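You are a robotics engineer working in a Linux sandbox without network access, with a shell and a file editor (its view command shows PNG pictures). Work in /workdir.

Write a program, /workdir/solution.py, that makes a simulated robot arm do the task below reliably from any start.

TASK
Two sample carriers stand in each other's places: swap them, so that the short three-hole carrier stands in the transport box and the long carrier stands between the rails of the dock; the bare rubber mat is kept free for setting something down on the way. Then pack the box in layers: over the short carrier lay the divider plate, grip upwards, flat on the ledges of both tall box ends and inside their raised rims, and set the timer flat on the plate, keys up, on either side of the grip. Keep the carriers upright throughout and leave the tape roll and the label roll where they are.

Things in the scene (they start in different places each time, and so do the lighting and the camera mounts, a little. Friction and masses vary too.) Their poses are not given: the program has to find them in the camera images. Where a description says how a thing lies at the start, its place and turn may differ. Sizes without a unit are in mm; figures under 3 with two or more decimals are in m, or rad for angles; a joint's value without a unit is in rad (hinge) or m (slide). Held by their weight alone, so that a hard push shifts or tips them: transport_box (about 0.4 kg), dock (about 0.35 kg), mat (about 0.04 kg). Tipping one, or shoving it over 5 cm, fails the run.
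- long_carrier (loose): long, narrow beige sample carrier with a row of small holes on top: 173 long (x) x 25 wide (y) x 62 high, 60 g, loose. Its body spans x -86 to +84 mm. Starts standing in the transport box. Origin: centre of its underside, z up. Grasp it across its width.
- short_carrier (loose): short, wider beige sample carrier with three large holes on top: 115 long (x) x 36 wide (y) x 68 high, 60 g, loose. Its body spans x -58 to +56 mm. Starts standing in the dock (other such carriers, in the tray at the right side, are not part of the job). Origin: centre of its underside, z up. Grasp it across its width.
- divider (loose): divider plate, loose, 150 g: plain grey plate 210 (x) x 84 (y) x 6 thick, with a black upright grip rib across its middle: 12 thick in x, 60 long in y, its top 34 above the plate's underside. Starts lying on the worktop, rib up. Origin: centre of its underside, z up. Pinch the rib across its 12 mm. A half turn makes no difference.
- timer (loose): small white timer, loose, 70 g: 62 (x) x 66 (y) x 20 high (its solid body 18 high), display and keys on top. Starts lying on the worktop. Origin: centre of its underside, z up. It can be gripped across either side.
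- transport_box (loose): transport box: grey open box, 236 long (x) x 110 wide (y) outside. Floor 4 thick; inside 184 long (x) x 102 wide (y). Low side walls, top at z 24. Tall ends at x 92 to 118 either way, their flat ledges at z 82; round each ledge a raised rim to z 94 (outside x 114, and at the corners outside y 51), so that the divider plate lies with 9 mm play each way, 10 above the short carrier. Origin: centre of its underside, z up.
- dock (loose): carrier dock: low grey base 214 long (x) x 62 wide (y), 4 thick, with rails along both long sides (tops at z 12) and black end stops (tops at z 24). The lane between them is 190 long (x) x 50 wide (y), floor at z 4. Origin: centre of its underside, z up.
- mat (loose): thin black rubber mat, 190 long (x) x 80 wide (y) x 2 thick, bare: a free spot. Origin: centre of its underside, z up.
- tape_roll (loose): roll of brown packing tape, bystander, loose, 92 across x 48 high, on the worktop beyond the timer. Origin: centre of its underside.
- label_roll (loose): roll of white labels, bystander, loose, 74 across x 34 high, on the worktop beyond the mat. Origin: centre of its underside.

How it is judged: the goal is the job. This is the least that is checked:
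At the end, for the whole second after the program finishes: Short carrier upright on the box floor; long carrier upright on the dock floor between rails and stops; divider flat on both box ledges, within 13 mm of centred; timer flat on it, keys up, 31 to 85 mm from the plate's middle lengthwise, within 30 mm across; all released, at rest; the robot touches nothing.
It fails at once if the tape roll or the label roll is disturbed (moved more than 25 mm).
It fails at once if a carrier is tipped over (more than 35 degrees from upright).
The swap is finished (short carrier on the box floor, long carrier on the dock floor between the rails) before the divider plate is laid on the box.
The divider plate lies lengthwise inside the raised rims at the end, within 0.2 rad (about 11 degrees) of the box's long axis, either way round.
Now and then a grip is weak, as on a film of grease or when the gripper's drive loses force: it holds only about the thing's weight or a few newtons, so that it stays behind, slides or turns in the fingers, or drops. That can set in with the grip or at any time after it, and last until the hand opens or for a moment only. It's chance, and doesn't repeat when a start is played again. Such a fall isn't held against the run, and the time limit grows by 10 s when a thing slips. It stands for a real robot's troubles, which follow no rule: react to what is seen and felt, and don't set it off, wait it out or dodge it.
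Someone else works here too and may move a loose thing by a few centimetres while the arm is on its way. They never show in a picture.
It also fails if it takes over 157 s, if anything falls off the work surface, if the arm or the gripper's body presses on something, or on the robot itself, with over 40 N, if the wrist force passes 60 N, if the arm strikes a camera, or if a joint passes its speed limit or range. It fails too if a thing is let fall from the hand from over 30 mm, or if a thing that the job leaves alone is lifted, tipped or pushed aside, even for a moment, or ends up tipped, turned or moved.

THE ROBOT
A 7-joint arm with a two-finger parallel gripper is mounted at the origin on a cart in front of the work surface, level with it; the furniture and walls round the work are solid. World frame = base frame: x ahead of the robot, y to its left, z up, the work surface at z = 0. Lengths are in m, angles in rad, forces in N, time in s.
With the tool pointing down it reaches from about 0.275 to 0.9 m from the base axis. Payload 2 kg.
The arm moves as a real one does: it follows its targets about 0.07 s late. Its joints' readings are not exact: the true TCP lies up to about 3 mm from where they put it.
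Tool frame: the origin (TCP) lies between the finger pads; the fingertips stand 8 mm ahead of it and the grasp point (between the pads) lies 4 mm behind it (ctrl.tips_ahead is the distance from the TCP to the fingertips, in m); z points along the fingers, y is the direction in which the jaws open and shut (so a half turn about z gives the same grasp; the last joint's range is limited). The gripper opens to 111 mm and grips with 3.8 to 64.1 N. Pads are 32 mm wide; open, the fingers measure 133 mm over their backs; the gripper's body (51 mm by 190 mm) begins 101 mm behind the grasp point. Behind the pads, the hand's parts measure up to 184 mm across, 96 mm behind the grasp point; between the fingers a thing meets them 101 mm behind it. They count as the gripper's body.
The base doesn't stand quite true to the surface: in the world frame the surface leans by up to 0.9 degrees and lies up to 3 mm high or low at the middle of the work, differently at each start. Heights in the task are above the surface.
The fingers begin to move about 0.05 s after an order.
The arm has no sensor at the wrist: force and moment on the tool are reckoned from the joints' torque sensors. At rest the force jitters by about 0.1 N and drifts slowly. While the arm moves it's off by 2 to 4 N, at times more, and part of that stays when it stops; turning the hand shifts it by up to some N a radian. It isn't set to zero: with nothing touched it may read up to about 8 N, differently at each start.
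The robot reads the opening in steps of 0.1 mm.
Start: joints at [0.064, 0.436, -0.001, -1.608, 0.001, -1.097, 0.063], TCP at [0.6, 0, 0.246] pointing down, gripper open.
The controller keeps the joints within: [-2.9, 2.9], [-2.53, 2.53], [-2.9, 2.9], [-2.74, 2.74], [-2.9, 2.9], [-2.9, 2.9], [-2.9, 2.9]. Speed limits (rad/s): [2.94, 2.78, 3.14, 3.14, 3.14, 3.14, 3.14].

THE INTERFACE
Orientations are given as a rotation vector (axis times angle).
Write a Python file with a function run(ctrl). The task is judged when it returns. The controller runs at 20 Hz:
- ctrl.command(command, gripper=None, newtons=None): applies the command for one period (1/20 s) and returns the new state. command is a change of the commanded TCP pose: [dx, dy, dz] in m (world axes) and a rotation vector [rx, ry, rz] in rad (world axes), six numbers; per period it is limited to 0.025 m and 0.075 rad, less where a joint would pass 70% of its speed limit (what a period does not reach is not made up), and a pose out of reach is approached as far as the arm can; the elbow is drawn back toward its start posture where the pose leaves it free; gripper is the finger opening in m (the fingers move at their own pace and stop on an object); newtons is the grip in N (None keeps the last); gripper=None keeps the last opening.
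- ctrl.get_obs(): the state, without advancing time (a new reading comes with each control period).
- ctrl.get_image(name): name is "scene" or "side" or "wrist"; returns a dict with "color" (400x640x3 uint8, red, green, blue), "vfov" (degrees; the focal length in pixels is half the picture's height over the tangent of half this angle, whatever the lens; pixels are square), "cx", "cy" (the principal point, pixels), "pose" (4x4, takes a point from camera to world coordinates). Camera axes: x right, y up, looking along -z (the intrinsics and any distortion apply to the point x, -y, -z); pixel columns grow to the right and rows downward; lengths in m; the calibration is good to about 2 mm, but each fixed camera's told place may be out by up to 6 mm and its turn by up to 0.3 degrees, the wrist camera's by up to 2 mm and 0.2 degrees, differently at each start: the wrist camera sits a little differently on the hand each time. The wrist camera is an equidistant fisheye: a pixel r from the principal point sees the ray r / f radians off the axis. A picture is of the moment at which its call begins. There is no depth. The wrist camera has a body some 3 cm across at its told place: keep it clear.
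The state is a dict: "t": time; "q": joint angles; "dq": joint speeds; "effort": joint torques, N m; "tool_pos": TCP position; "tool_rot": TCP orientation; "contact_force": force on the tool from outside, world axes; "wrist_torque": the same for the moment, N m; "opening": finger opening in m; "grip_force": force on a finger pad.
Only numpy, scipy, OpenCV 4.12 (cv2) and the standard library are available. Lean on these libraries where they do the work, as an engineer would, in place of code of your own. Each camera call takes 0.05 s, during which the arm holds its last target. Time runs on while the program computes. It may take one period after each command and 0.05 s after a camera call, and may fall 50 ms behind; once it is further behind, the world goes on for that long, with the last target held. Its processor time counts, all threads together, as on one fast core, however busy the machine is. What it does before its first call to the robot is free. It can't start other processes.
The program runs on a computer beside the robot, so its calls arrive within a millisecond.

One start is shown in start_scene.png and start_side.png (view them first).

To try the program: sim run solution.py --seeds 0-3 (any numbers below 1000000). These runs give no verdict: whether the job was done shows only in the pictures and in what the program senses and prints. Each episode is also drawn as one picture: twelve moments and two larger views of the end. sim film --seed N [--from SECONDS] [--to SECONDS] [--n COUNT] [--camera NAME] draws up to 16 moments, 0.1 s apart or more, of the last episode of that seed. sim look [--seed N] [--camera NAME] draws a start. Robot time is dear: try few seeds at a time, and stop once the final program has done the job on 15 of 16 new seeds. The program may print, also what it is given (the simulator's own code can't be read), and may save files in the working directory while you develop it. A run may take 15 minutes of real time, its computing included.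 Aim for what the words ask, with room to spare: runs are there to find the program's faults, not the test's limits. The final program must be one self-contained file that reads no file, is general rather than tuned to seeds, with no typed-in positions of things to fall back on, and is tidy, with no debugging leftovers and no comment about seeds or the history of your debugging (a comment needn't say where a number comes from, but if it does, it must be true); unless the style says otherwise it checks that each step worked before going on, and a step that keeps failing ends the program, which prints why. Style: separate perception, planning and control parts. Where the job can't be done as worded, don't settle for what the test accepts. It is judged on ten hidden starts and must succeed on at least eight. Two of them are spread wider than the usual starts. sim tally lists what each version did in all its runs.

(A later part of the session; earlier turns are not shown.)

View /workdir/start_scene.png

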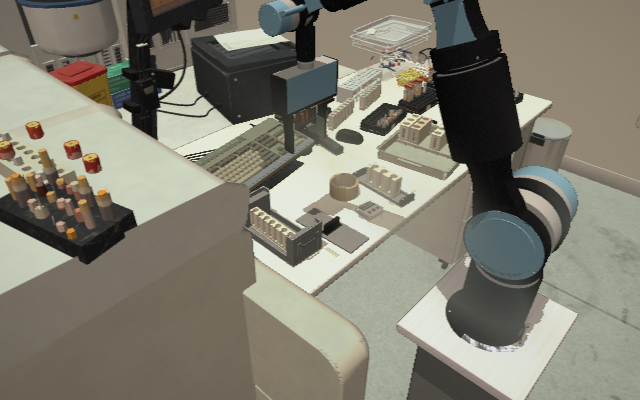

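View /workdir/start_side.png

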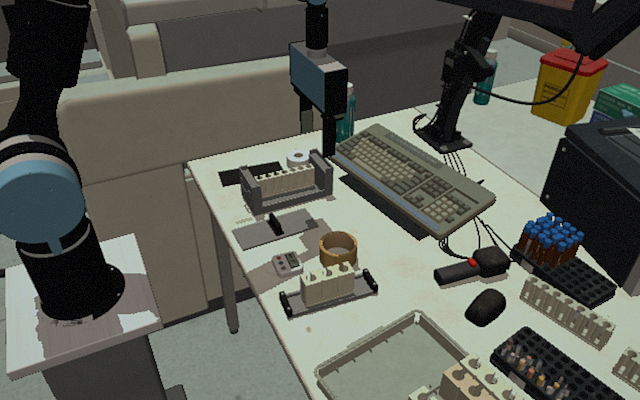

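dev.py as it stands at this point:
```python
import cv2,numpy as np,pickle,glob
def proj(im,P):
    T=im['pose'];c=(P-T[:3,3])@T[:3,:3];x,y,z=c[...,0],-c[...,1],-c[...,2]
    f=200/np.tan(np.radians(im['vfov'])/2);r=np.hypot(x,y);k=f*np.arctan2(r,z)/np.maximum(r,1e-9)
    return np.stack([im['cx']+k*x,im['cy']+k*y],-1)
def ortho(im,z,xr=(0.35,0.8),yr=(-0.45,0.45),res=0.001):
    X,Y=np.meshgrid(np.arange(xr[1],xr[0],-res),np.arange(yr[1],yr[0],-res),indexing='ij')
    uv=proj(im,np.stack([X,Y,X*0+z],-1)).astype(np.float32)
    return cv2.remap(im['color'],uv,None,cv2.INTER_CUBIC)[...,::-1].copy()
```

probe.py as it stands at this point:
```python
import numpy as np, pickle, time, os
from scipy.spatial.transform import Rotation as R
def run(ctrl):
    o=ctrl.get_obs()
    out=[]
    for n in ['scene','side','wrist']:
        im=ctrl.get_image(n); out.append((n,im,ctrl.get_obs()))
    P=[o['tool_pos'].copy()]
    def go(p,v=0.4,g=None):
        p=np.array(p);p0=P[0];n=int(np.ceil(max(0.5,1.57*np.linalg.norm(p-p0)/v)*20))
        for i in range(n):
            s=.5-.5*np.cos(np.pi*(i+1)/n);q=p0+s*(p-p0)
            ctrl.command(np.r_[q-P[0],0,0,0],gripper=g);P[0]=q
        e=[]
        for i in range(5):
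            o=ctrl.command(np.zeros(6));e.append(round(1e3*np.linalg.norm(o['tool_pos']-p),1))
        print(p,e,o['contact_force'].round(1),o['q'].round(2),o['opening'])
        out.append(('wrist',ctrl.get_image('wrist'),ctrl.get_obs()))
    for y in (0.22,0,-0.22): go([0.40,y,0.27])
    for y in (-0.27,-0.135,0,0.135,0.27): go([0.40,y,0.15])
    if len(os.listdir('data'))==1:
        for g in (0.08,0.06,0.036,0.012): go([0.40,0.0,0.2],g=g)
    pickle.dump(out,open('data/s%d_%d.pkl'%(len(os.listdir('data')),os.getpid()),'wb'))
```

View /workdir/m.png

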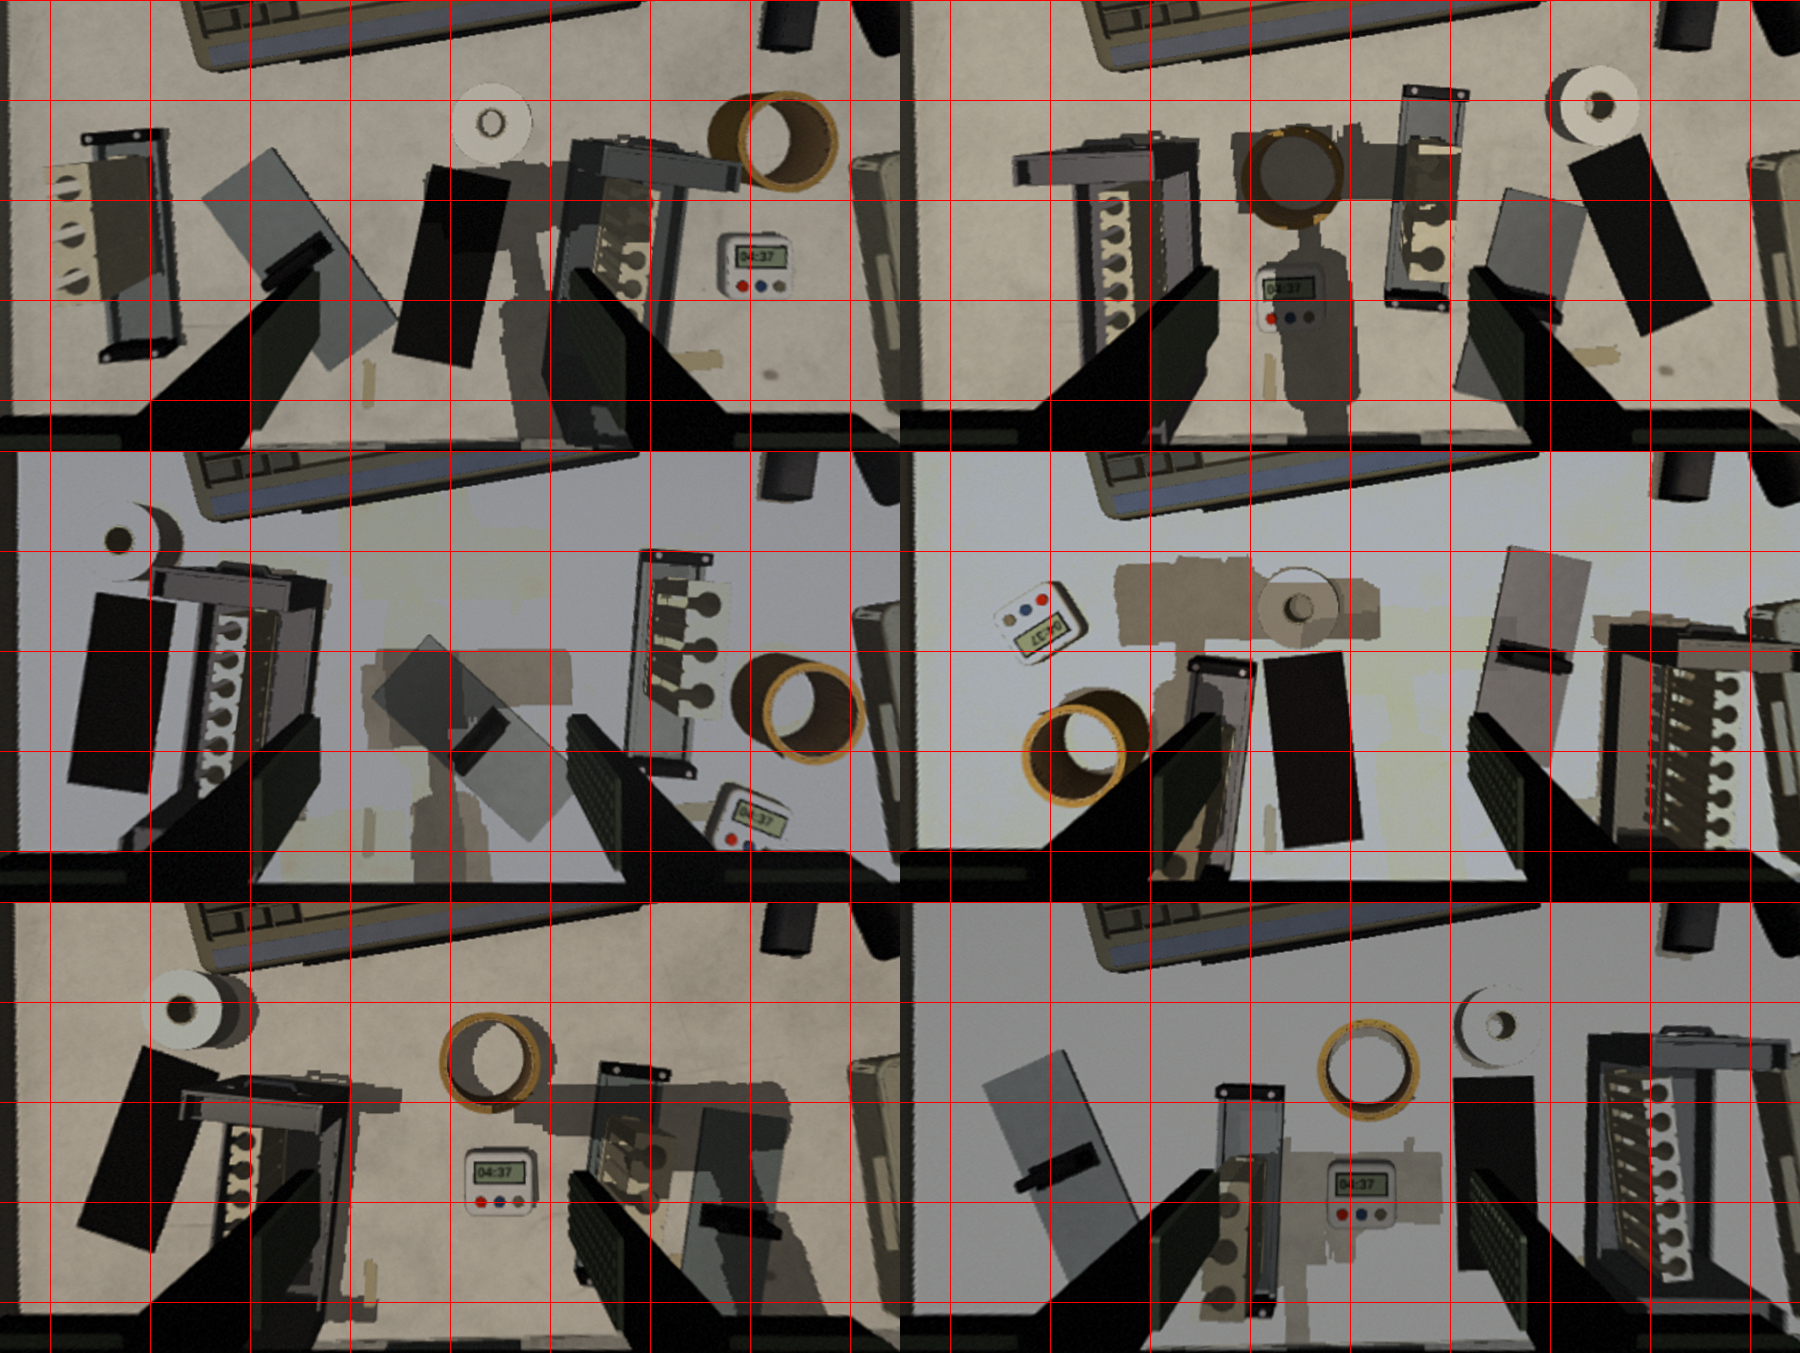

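```bash
cd /workdir; mkdir -p old; mv data/* old/; python3 - <<'E'
s=open('probe.py').read()
a=s.index("    for y in (0.22"); b=s.index("    pickle.dump")
s=s[:a]+'''    for y in (0.30,0.15,0,-0.15,-0.30): go([0.47,y,0.30])
    if len(os.listdir('data'))==0:
        for p in [(0.46,-0.295,0.12),(0.46,-0.295,0.05),(0.46,-0.295,0.14),(0.46,-0.16,0.14),(0.53,-0.16,0.14),(0.40,-0.16,0.14),(0.46,-0.16,0.22),(0.46,-0.08,0.14),(0.46,0.15,0.14),(0.48,0.32,0.14),(0.48,0.32,0.10),(0.48,0.25,0.12)]: go(p)
'''+s[b:]
s=s.replace("print(p,e","#print(p,e")
open('probe.py','w').write(s)
E
sim run probe.py --seeds 0;  sim run probe.py --seeds 2-9 | grep upset; ls data
python3 -c "
import cv2,numpy as np,pickle,glob
d=pickle.load(open(glob.glob('data/s0*')[0],'rb'))
I=[x[1]['color'][...,::-1] for x in d[8:]]
cv2.imwrite('m.png',np.vstack([np.hstack(I[i:i+3]) for i in (0,3,6,9)]))"
```

View /workdir/m.png

```text
seed 0: ran (17.25 s)
  peaks (forces smoothed over 0.04 s; joint_speed as a share of its limit): {'wrist_N': 30.19, 'joint_speed': 0.28}
seed 0 drawn, picture: /workdir/pics/film_9_0.png
1 run
s0_1187.pkl
s1_1211.pkl
s2_1213.pkl
s3_1215.pkl
s4_1210.pkl
s5_1242.pkl
s6_1245.pkl
s7_1248.pkl
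s8_1266.pkl
```

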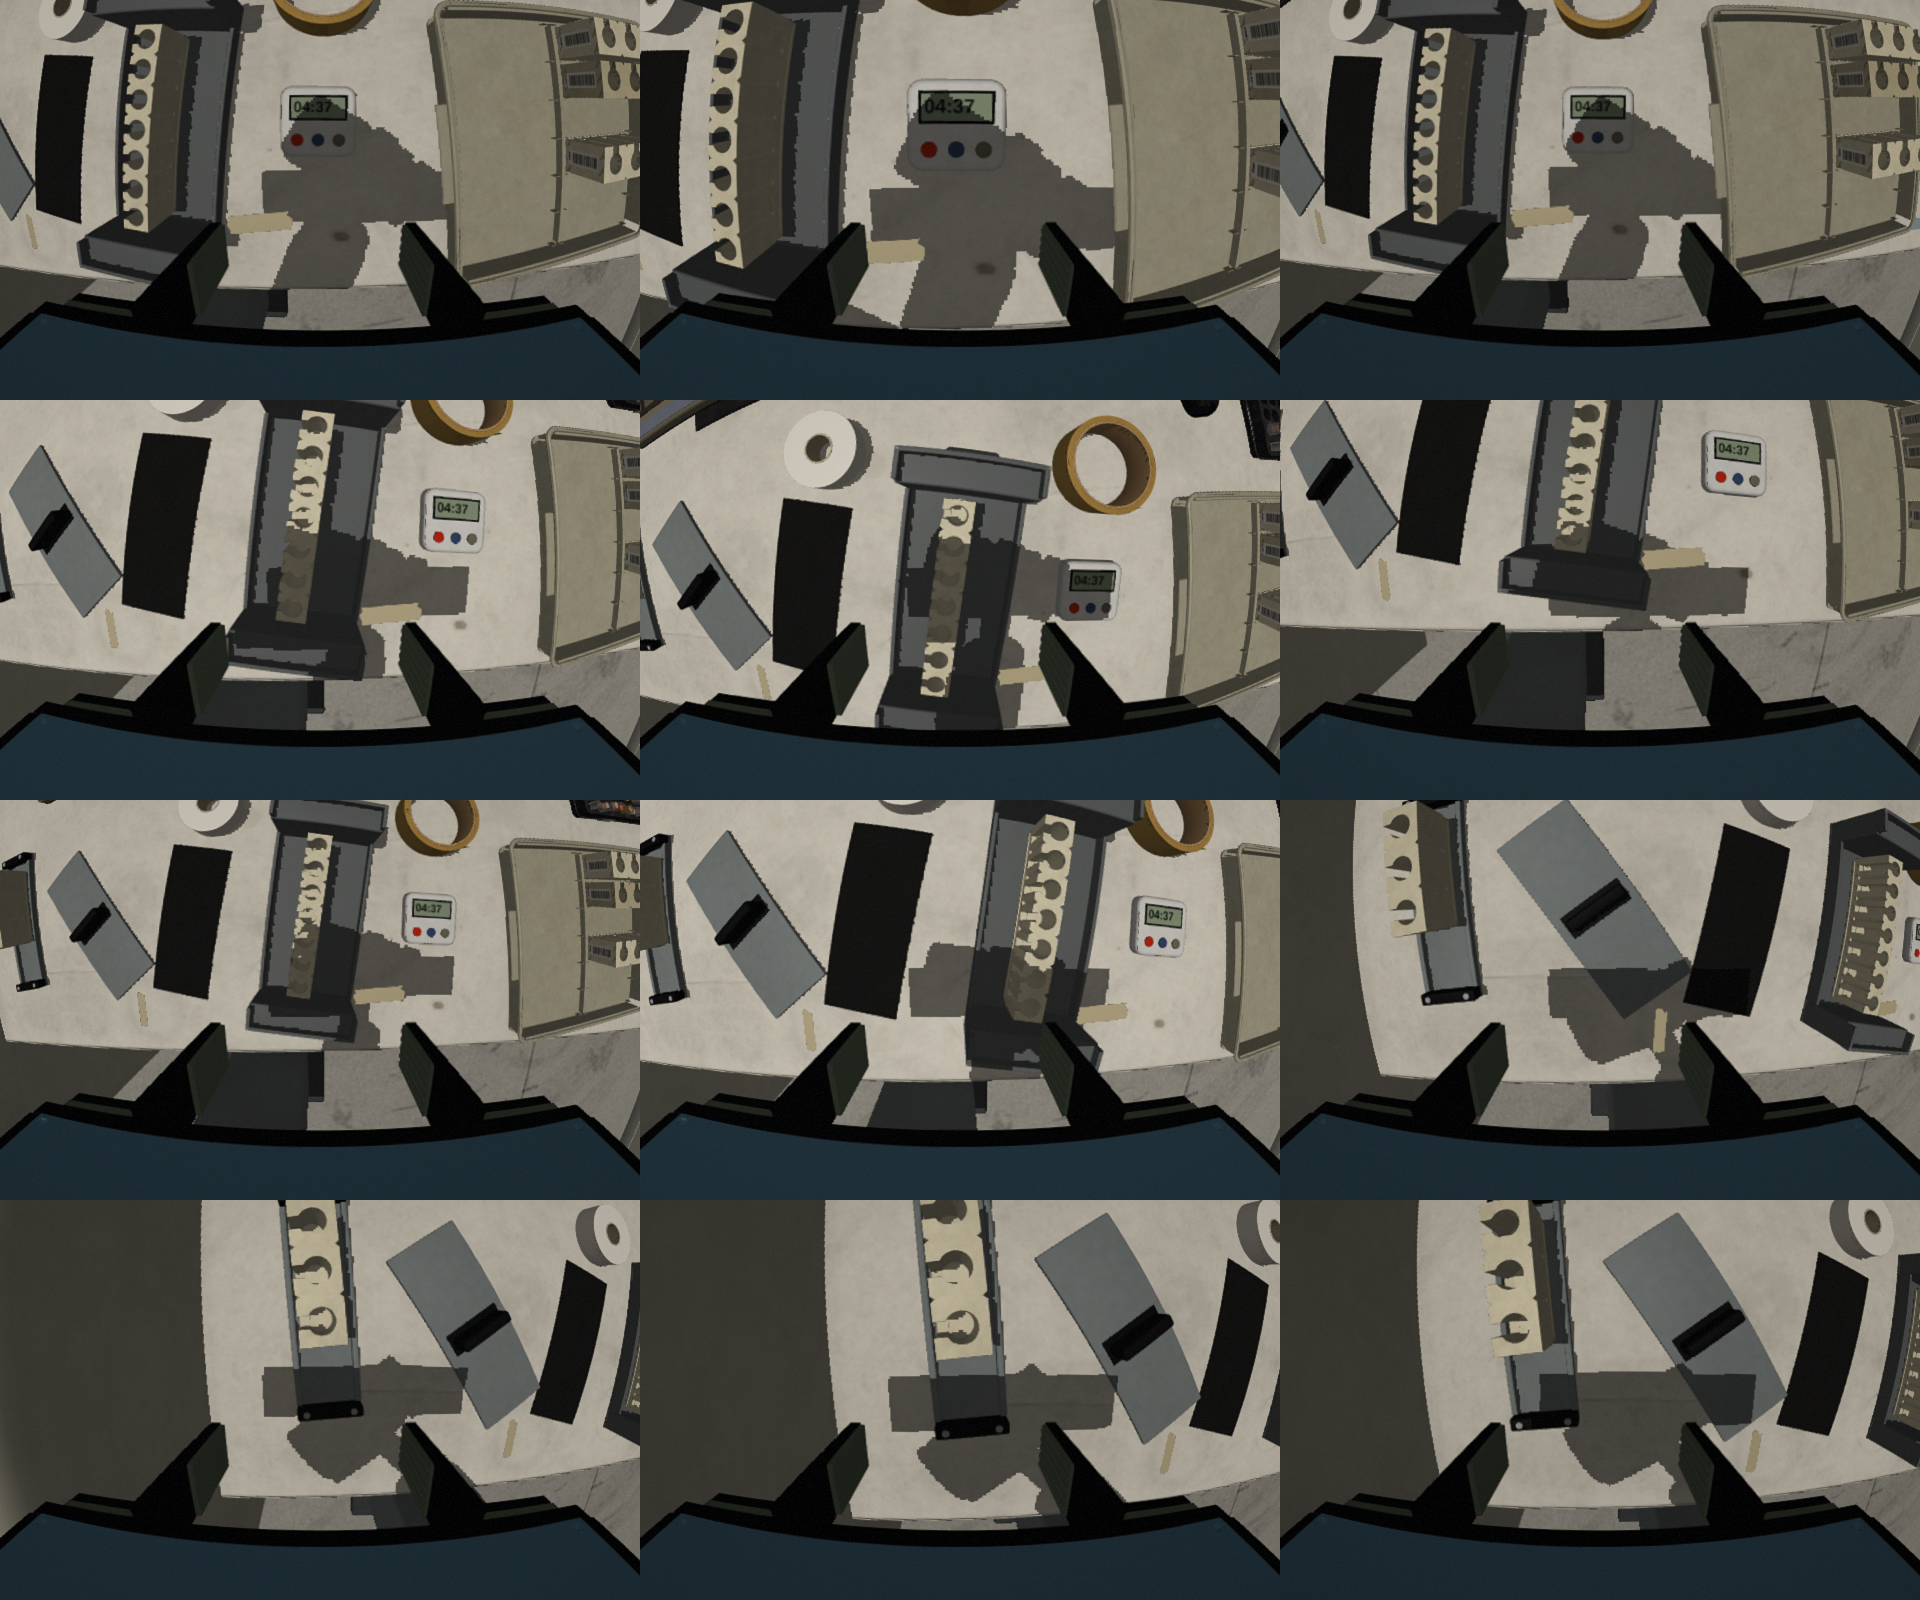

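```bash
cd /workdir; python3 -c "
import cv2,numpy as np,pickle,glob
d=pickle.load(open(glob.glob('data/s0*')[0],'rb'))
for n,im,o in d: print(o['t'],o['tool_pos'].round(4),o['contact_force'].round(1),o['q'].round(2))"
```

View /workdir/pics/film_9_0.png

```text
0.05 [6.000e-01 1.000e-04 2.465e-01] [ 2.2  3.  -4.9] [ 0.06  0.44 -0.   -1.61  0.   -1.1   0.06]
0.1 [6.000e-01 1.000e-04 2.465e-01] [ 2.2  2.9 -4.9] [ 0.06  0.44 -0.   -1.61  0.   -1.1   0.06]
0.15 [6.000e-01 1.000e-04 2.465e-01] [ 2.2  3.  -4.9] [ 0.06  0.44 -0.   -1.61  0.   -1.1   0.06]
1.75 [0.4709 0.2981 0.2999] [ 2.6  4.1 -6. ] [ 0.58  0.31  0.07 -1.66 -0.02 -1.18  0.66]
2.65 [0.4694 0.1509 0.2996] [ 2.4  3.  -6.1] [ 0.43  0.22 -0.04 -1.79  0.01 -1.14  0.37]
3.55 [0.4704 0.0021 0.2998] [ 0.7  3.8 -4.8] [ 0.21  0.2  -0.14 -1.82  0.03 -1.13  0.05]
4.45 [ 0.4713 -0.1471  0.3003] [ 1.7  3.5 -6.6] [-0.07  0.25 -0.2  -1.76  0.05 -1.14 -0.28]
5.35 [ 0.4716 -0.2972  0.3012] [ 1.4  3.1 -5. ] [-0.36  0.36 -0.18 -1.61  0.07 -1.18 -0.56]
6.4 [ 0.4607 -0.2948  0.1217] [ 2.1  3.9 -5.9] [-0.41  0.52 -0.13 -1.84  0.09 -0.78 -0.59]
7.2 [ 0.4611 -0.2955  0.0516] [ 1.2  4.4 -5. ] [-0.43  0.63 -0.1  -1.89  0.1  -0.63 -0.59]
8.0 [ 0.4595 -0.2946  0.1383] [ 2.4  3.6 -5.5] [-0.43  0.5  -0.1  -1.84  0.06 -0.82 -0.56]
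8.85 [ 0.4588 -0.1621  0.1394] [ 1.9  3.7 -5.5] [-0.18  0.41 -0.1  -1.99  0.06 -0.75 -0.31]
9.65 [ 0.5297 -0.161   0.1407] [ 1.9  2.7 -5.4] [-0.18  0.49 -0.07 -1.83  0.04 -0.82 -0.26]
10.5 [ 0.4006 -0.1599  0.1391] [ 1.9  3.6 -5.3] [-0.19  0.33 -0.12 -2.11  0.06 -0.7  -0.35]
11.3 [ 0.4592 -0.1599  0.2191] [ 1.5  2.8 -6.2] [-0.18  0.3  -0.1  -1.9   0.04 -0.94 -0.29]
12.1 [ 0.4601 -0.0811  0.1407] [ 2.2  3.  -6.1] [-0.03  0.37 -0.08 -2.04  0.04 -0.73 -0.13]
13.35 [0.4604 0.1483 0.1405] [ 1.5  2.7 -4.9] [ 0.42  0.39 -0.04 -2.01  0.02 -0.75  0.37]
14.35 [0.4774 0.3121 0.1377] [ -1.7 -13.4  -6.9] [ 0.65  0.52  0.   -1.79 -0.01 -0.86  0.66]
15.15 [0.4799 0.3115 0.0984] [  4.6 -15.8  -9.4] [ 0.65  0.57 -0.01 -1.81 -0.   -0.77  0.65]
15.95 [0.4792 0.2508 0.1192] [ 2.3  4.6 -5.5] [ 0.57  0.5  -0.02 -1.88  0.02 -0.76  0.53]
```

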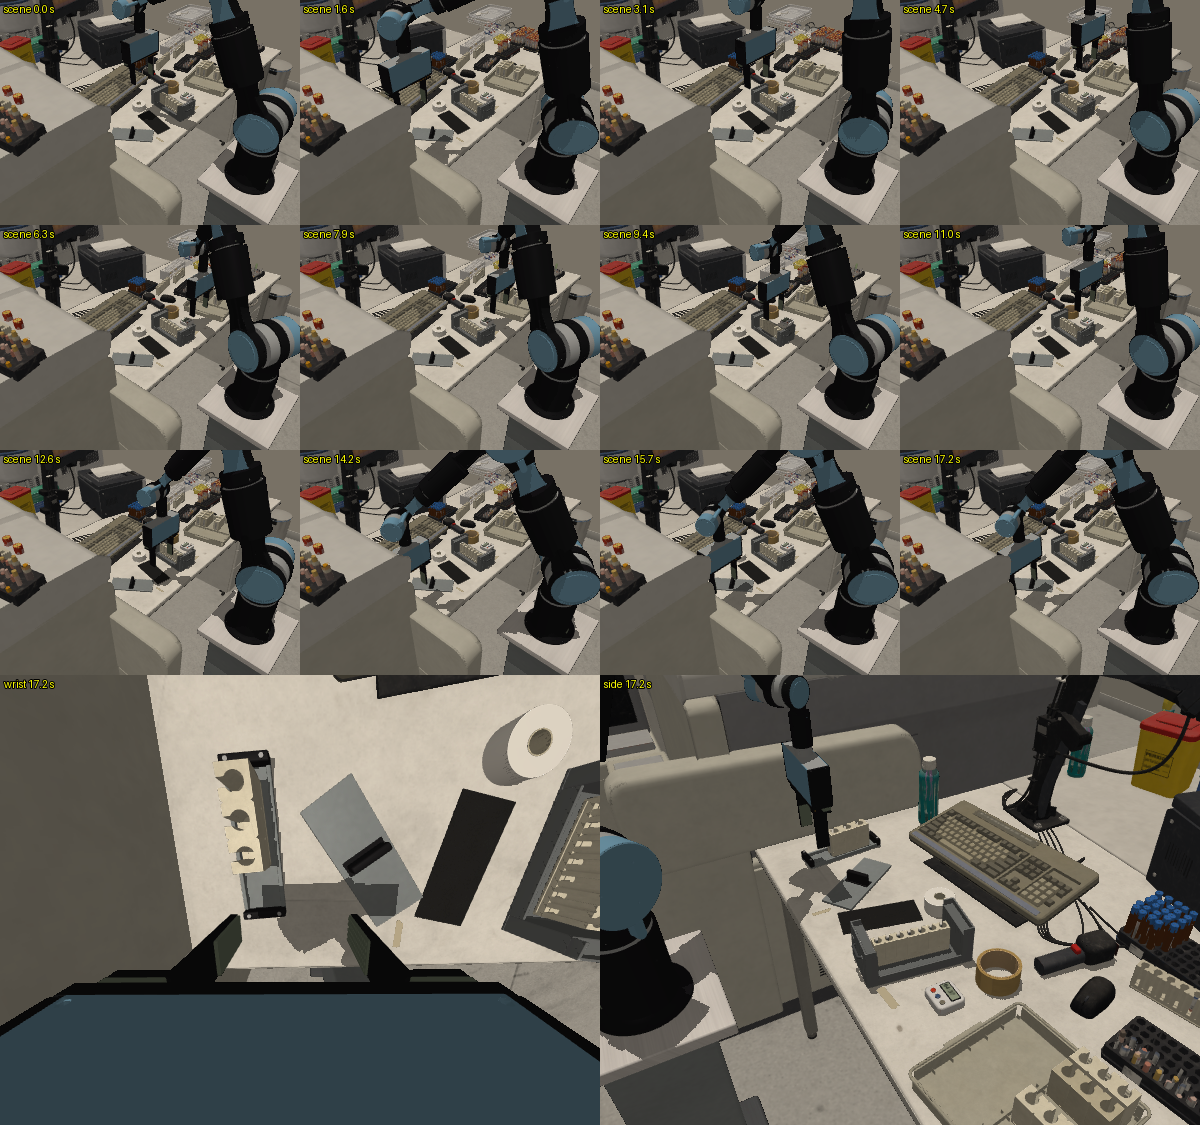

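```bash
cd /workdir; cat > t.py <<'E'
from dev import *
np.set_printoptions(suppress=True,precision=4)
d=pickle.load(open(glob.glob('data/s0*')[0],'rb'))
for n,im,o in d[-5:]: print(o['tool_pos'],o['tool_rot'],o['contact_force'].round(1),o['wrist_torque'].round(2),o['effort'].round(1))
for k in (2,3,4,5,16,17,18,19):
    im=d[k][1];r=[]
    for z in (0,0.05):
        o=ortho(im,z,(0.5,0.6),(0.3,0.55),0.0005).astype(float).mean((0,2));g=np.diff(o)[:330];r.append(0.55-0.0005*(g.argmax()+.5))
    print(im['pose'][:3,3],r)
a=cv2.resize(d[1][1]['color'][...,::-1],None,fx=2,fy=2,interpolation=cv2.INTER_CUBIC)
b=cv2.resize(d[3][1]['color'][...,::-1],None,fx=2,fy=2,interpolation=cv2.INTER_CUBIC)
cv2.imwrite('m.png',np.vstack([a,b]))
E
python3 t.py; sim film --seed 0 --from 14 --to 15.2 --n 4 --camera side
```

View /workdir/m.png

```text
[ 0.4601 -0.0811  0.1407] [ 3.1412 -0.0029  0.0017] [ 2.2  3.  -6.1] [ 0.26 -0.3  -0.06] [ -2.1 -34.5  -5.5  11.9  -0.8  -0.2  -0.1]
[0.4604 0.1483 0.1405] [ 3.1412 -0.004   0.0016] [ 1.5  2.7 -4.9] [ 0.25 -0.16 -0.02] [ -0.7 -28.9  -4.7  12.   -0.5  -0.9  -0.1]
[0.4774 0.3121 0.1377] [ 3.1265  0.0007 -0.016 ] [ -1.7 -13.4  -6.9] [-1.72  0.14  0.6 ] [  4.7 -51.6   0.8  17.9   1.4   2.5   0.5]
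[0.4799 0.3115 0.0984] [ 3.1293 -0.0076 -0.0096] [  4.6 -15.8  -9.4] [-1.63 -0.6   0.04] [ 11.2 -50.7   3.4  15.    1.8   1.4  -0.1]
[0.4792 0.2508 0.1192] [ 3.1414  0.0029 -0.0023] [ 2.3  4.6 -5.5] [ 0.51 -0.32 -0.05] [ -1.8 -40.4  -7.5  11.3  -0.6  -1.4  -0.1]
[ 0.6834 -0.0077  0.4364] [np.float64(0.43925000000000003), np.float64(0.38775000000000004)]
[0.5538 0.291  0.4901] [np.float64(0.42075000000000007), np.float64(0.40775000000000006)]
[0.5532 0.1425 0.4896] [np.float64(0.43025), np.float64(0.40075000000000005)]
[ 0.5538 -0.0062  0.4898] [np.float64(0.43825000000000003), np.float64(0.39275000000000004)]
[0.5435 0.1409 0.3306] [np.float64(0.43525), np.float64(0.39075000000000004)]
[0.5627 0.3073 0.3269] [np.float64(0.42175000000000007), np.float64(0.40425000000000005)]
[0.5645 0.3057 0.288 ] [np.float64(0.42275000000000007), np.float64(0.40225000000000005)]
[0.5631 0.2425 0.3096] [np.float64(0.4277500000000001), np.float64(0.39825000000000005)]
picture: /workdir/pics/part_0_0.png
```

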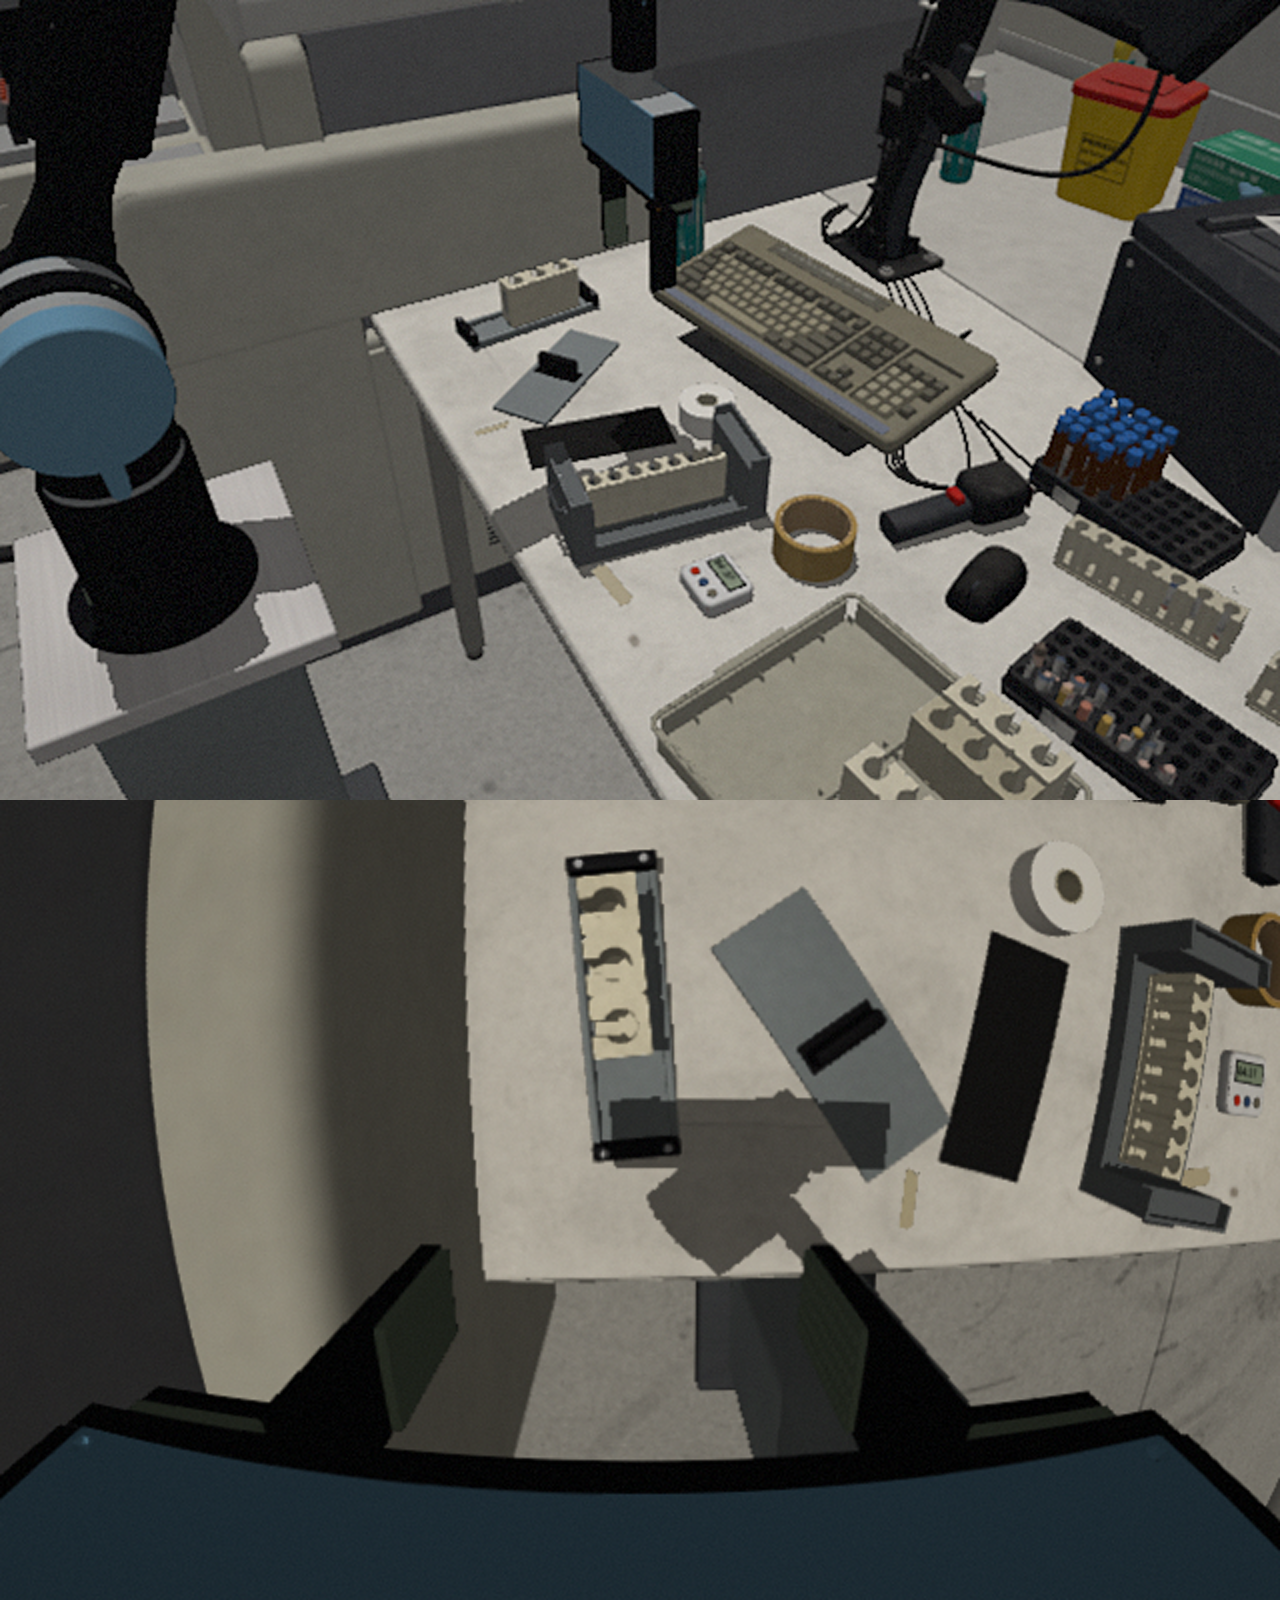

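```bash
cd /workdir; cat >> dev.py <<'E'
def chip(im,x,y,a,z,hx,hy,res=0.0002,gain=1.3,grid=True):
    U,V=np.meshgrid(np.arange(-hx,hx,res),np.arange(hy,-hy,-res))
    c,s=np.cos(a),np.sin(a)
    uv=proj(im,np.stack([x+c*U-s*V,y+s*U+c*V,U*0+z],-1)).astype(np.float32)
    o=cv2.remap(im['color'],uv,None,cv2.INTER_CUBIC)[...,::-1]
    o=(255*np.clip(o/255.*gain,0,1)**0.7).astype(np.uint8).copy()
    if grid:
        for u in range(-120,121,10):
            p=int((u/1e3+hx)/res); cv2.line(o,(p,0),(p,12),(0,0,255));cv2.putText(o,str(u),(p-10,24),0,0.35,(0,0,255))
            p=int((hy-u/1e3)/res); cv2.line(o,(0,p),(12,p),(0,0,255));cv2.putText(o,str(u),(14,p+4),0,0.35,(0,0,255))
    return o
E
cat > t.py <<'E'
from dev import *
d=pickle.load(open(glob.glob('data/s0*')[0],'rb'))
I=[chip(d[17][1],0.58,0.305,0.06,0.078,0.13,0.03),chip(d[19][1],0.58,0.305,0.06,0.078,0.13,0.03),chip(d[3][1],0.555,0.305,0.06,0.03,0.13,0.04),
chip(d[15][1],0.535,-0.15,-0.11,0.066,0.13,0.025),chip(d[12][1],0.535,-0.15,-0.11,0.066,0.13,0.025),chip(d[9][1],0.535,-0.295,0,0.018,0.13,0.04)]
cv2.imwrite('m.png',np.vstack([i[:,:1300] for i in I]))
I=[chip(d[k][1],0.535,-0.155,-0.11,0.094,0.14,0.07,gain=2.5) for k in (12,14)]
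cv2.imwrite('m2.png',np.vstack(I))
E
python3 t.py
```

View /workdir/m.png

View /workdir/m2.png

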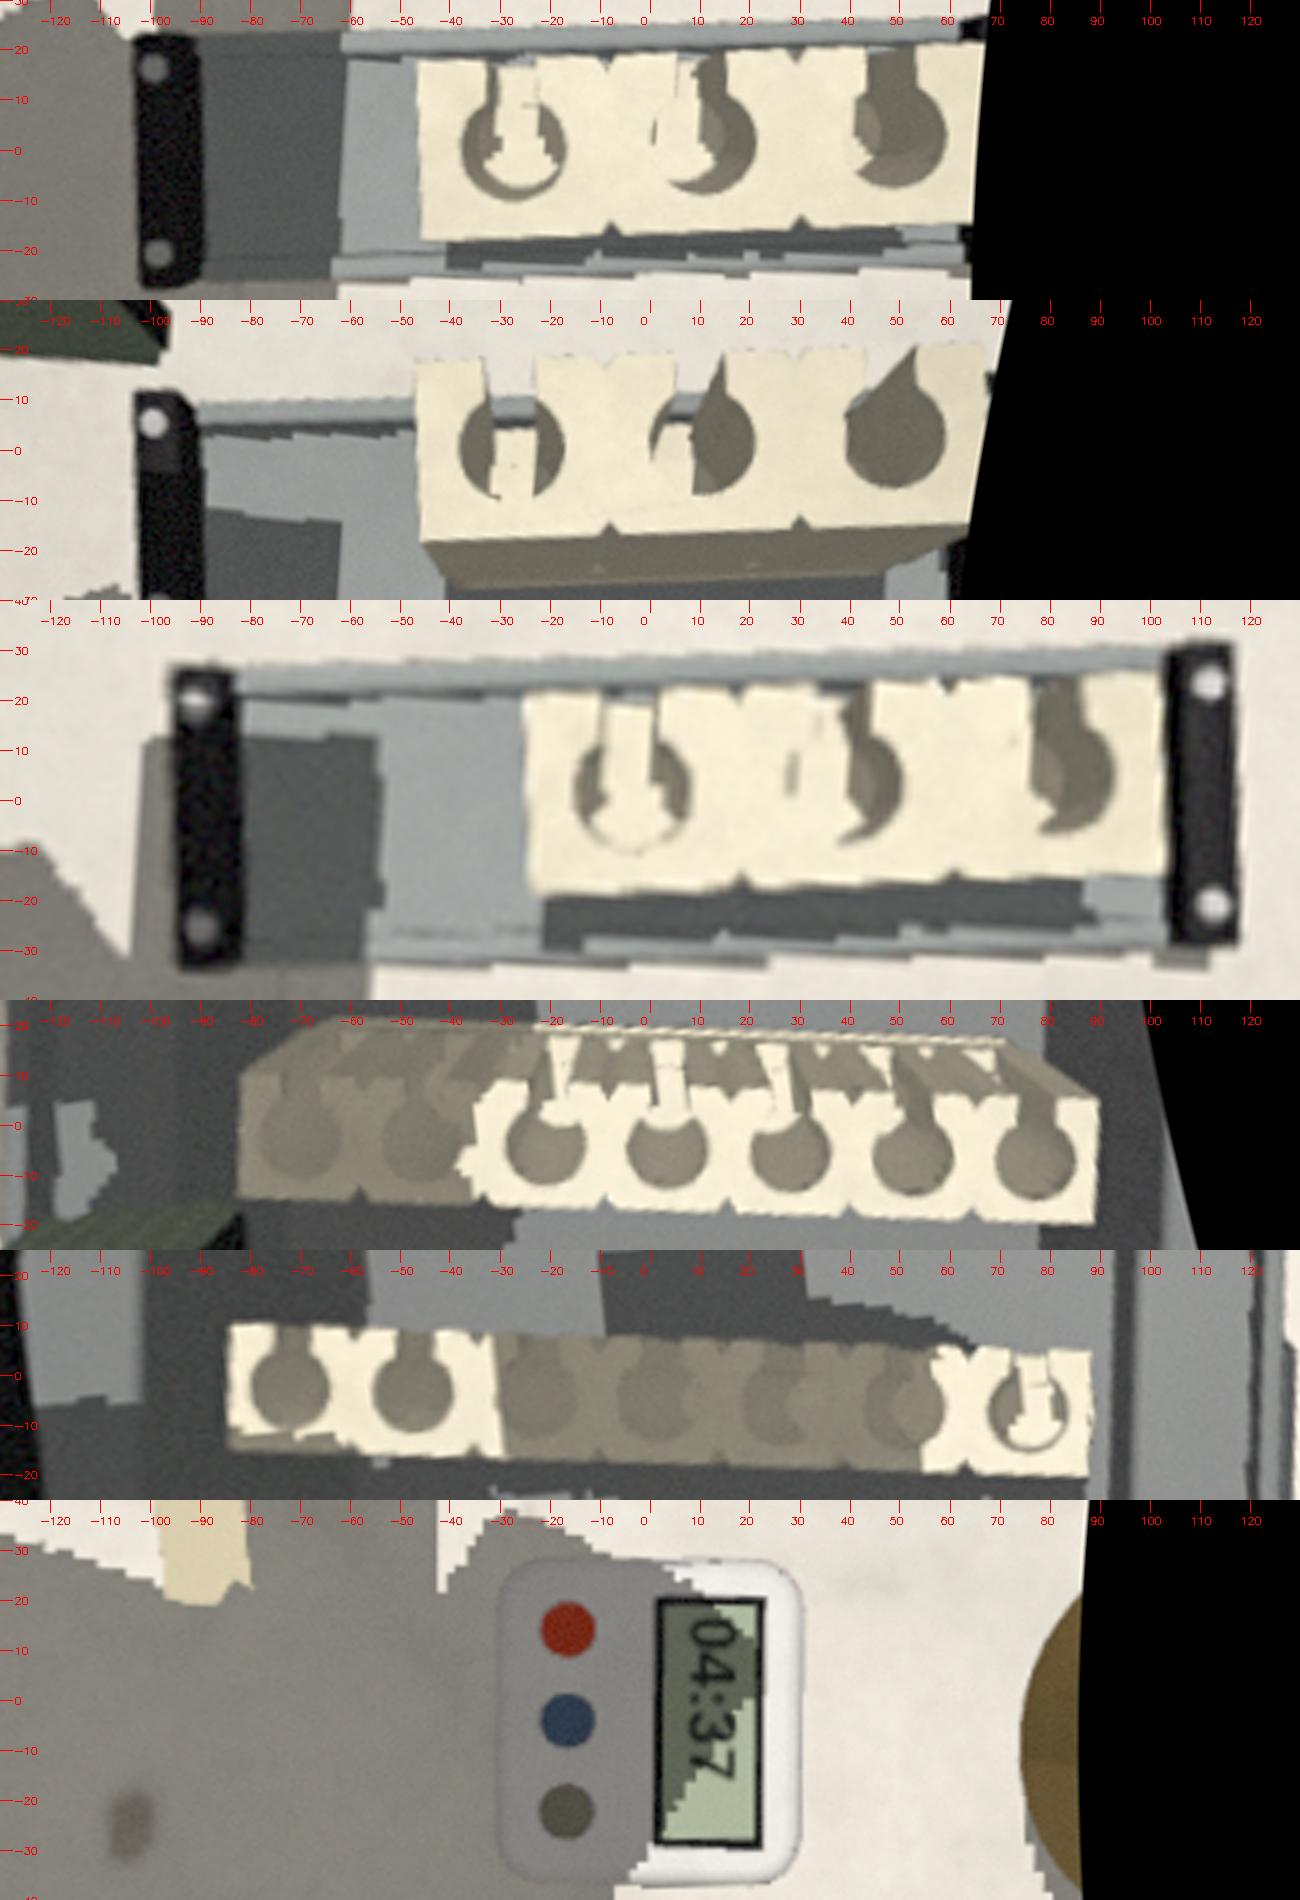

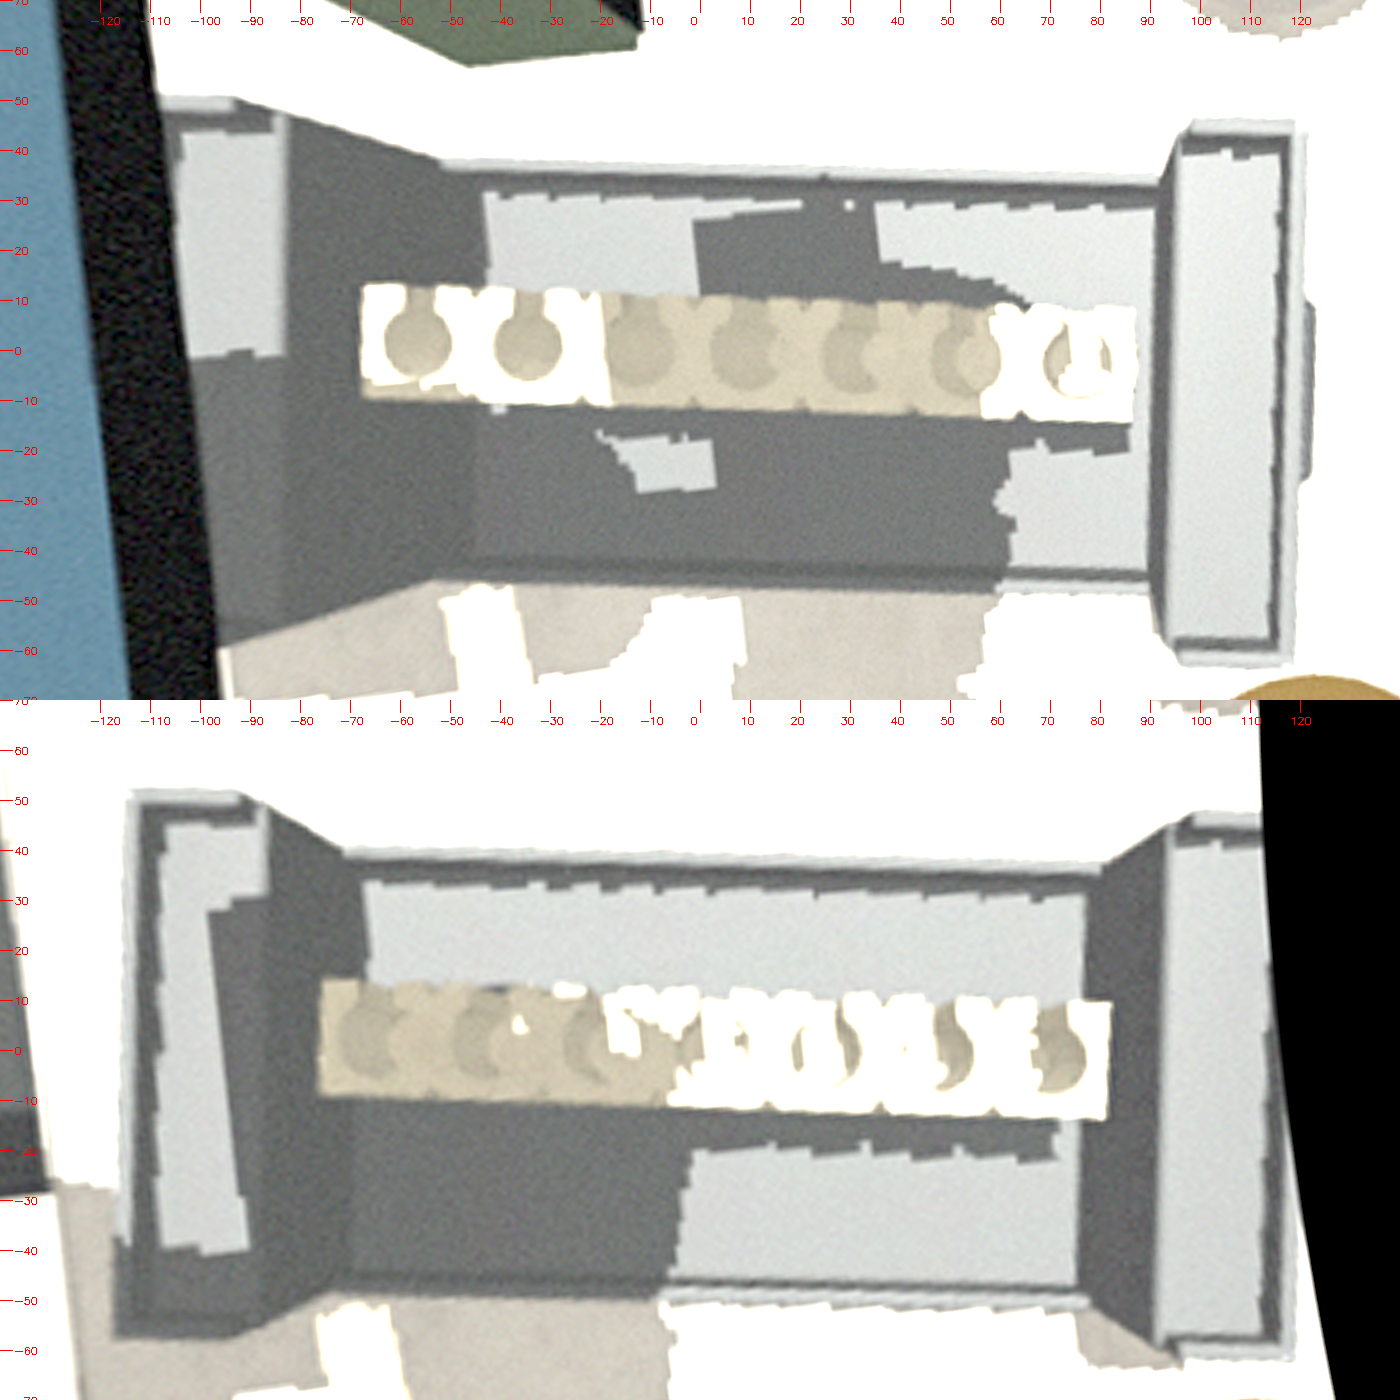

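```bash
cd /workdir; cat > t.py <<'E'
from dev import *
from scipy.spatial.transform import Rotation as R
d=pickle.load(open('old/s1_1008.pkl','rb'))
I=[]
for k in (3,13):
  n,im,o=d[k];T=np.eye(4);T[:3,:3]=R.from_rotvec(o['tool_rot']).as_matrix();T[:3,3]=o['tool_pos']
  for x in (0.016,):
    Y,Z=np.meshgrid(np.arange(-.11,.11,.0002),np.arange(.03,-.12,-.0002))
    P=np.stack([Y*0+x,Y,Z],-1)@T[:3,:3].T+T[:3,3]
    a=cv2.remap(im['color'],proj(im,P).astype(np.float32),None,cv2.INTER_CUBIC)[...,::-1]
    a=(255*(a/255.)**.5).astype(np.uint8).copy()
    for u in range(-110,111,10):
        p=(u+110)*5;cv2.line(a,(p,0),(p,750),(0,0,200));cv2.putText(a,str(u),(p,12),0,.4,(0,0,255))
        p=(30-u)*5;cv2.line(a,(0,p),(1100,p),(0,0,200));cv2.putText(a,str(u),(0,p),0,.4,(0,0,255))
    I.append(a)
cv2.imwrite('m.png',np.vstack(I))
for f in sorted(glob.glob('data/s*')):
  n,im,o=pickle.load(open(f,'rb'))[4];T=np.eye(4);T[:3,:3]=R.from_rotvec(o['tool_rot']).as_matrix();T[:3,3]=o['tool_pos']
  M=np.linalg.inv(T)@im['pose'];print(M[:3,3].round(4),M[:3,2].round(3),im['vfov'],im['cx'],im['cy'])
E
python3 t.py
```

View /workdir/m.png

```text
[ 0.0835  0.0087 -0.1902] [ 0.259  0.001 -0.966] 61.404159292824744 321.598044624401 198.9552662105831
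[ 0.0835  0.0087 -0.1901] [ 0.259  0.001 -0.966] 61.404159292824744 321.598044624401 198.9552662105831
[ 0.0835  0.0087 -0.1901] [ 0.259  0.001 -0.966] 61.404159292824744 321.598044624401 198.9552662105831
[ 0.0835  0.0087 -0.1901] [ 0.259  0.001 -0.966] 61.404159292824744 321.598044624401 198.9552662105831
[ 0.0835  0.0087 -0.1901] [ 0.259  0.001 -0.966] 61.404159292824744 321.598044624401 198.9552662105831
[ 0.0835  0.0087 -0.1901] [ 0.259  0.001 -0.966] 61.404159292824744 321.598044624401 198.9552662105831
[ 0.0835  0.0087 -0.1901] [ 0.259  0.001 -0.966] 61.404159292824744 321.598044624401 198.9552662105831
[ 0.0835  0.0087 -0.1901] [ 0.259  0.001 -0.966] 61.404159292824744 321.598044624401 198.9552662105831
[ 0.0835  0.0087 -0.1901] [ 0.259  0.001 -0.966] 61.404159292824744 321.598044624401 198.9552662105831
```

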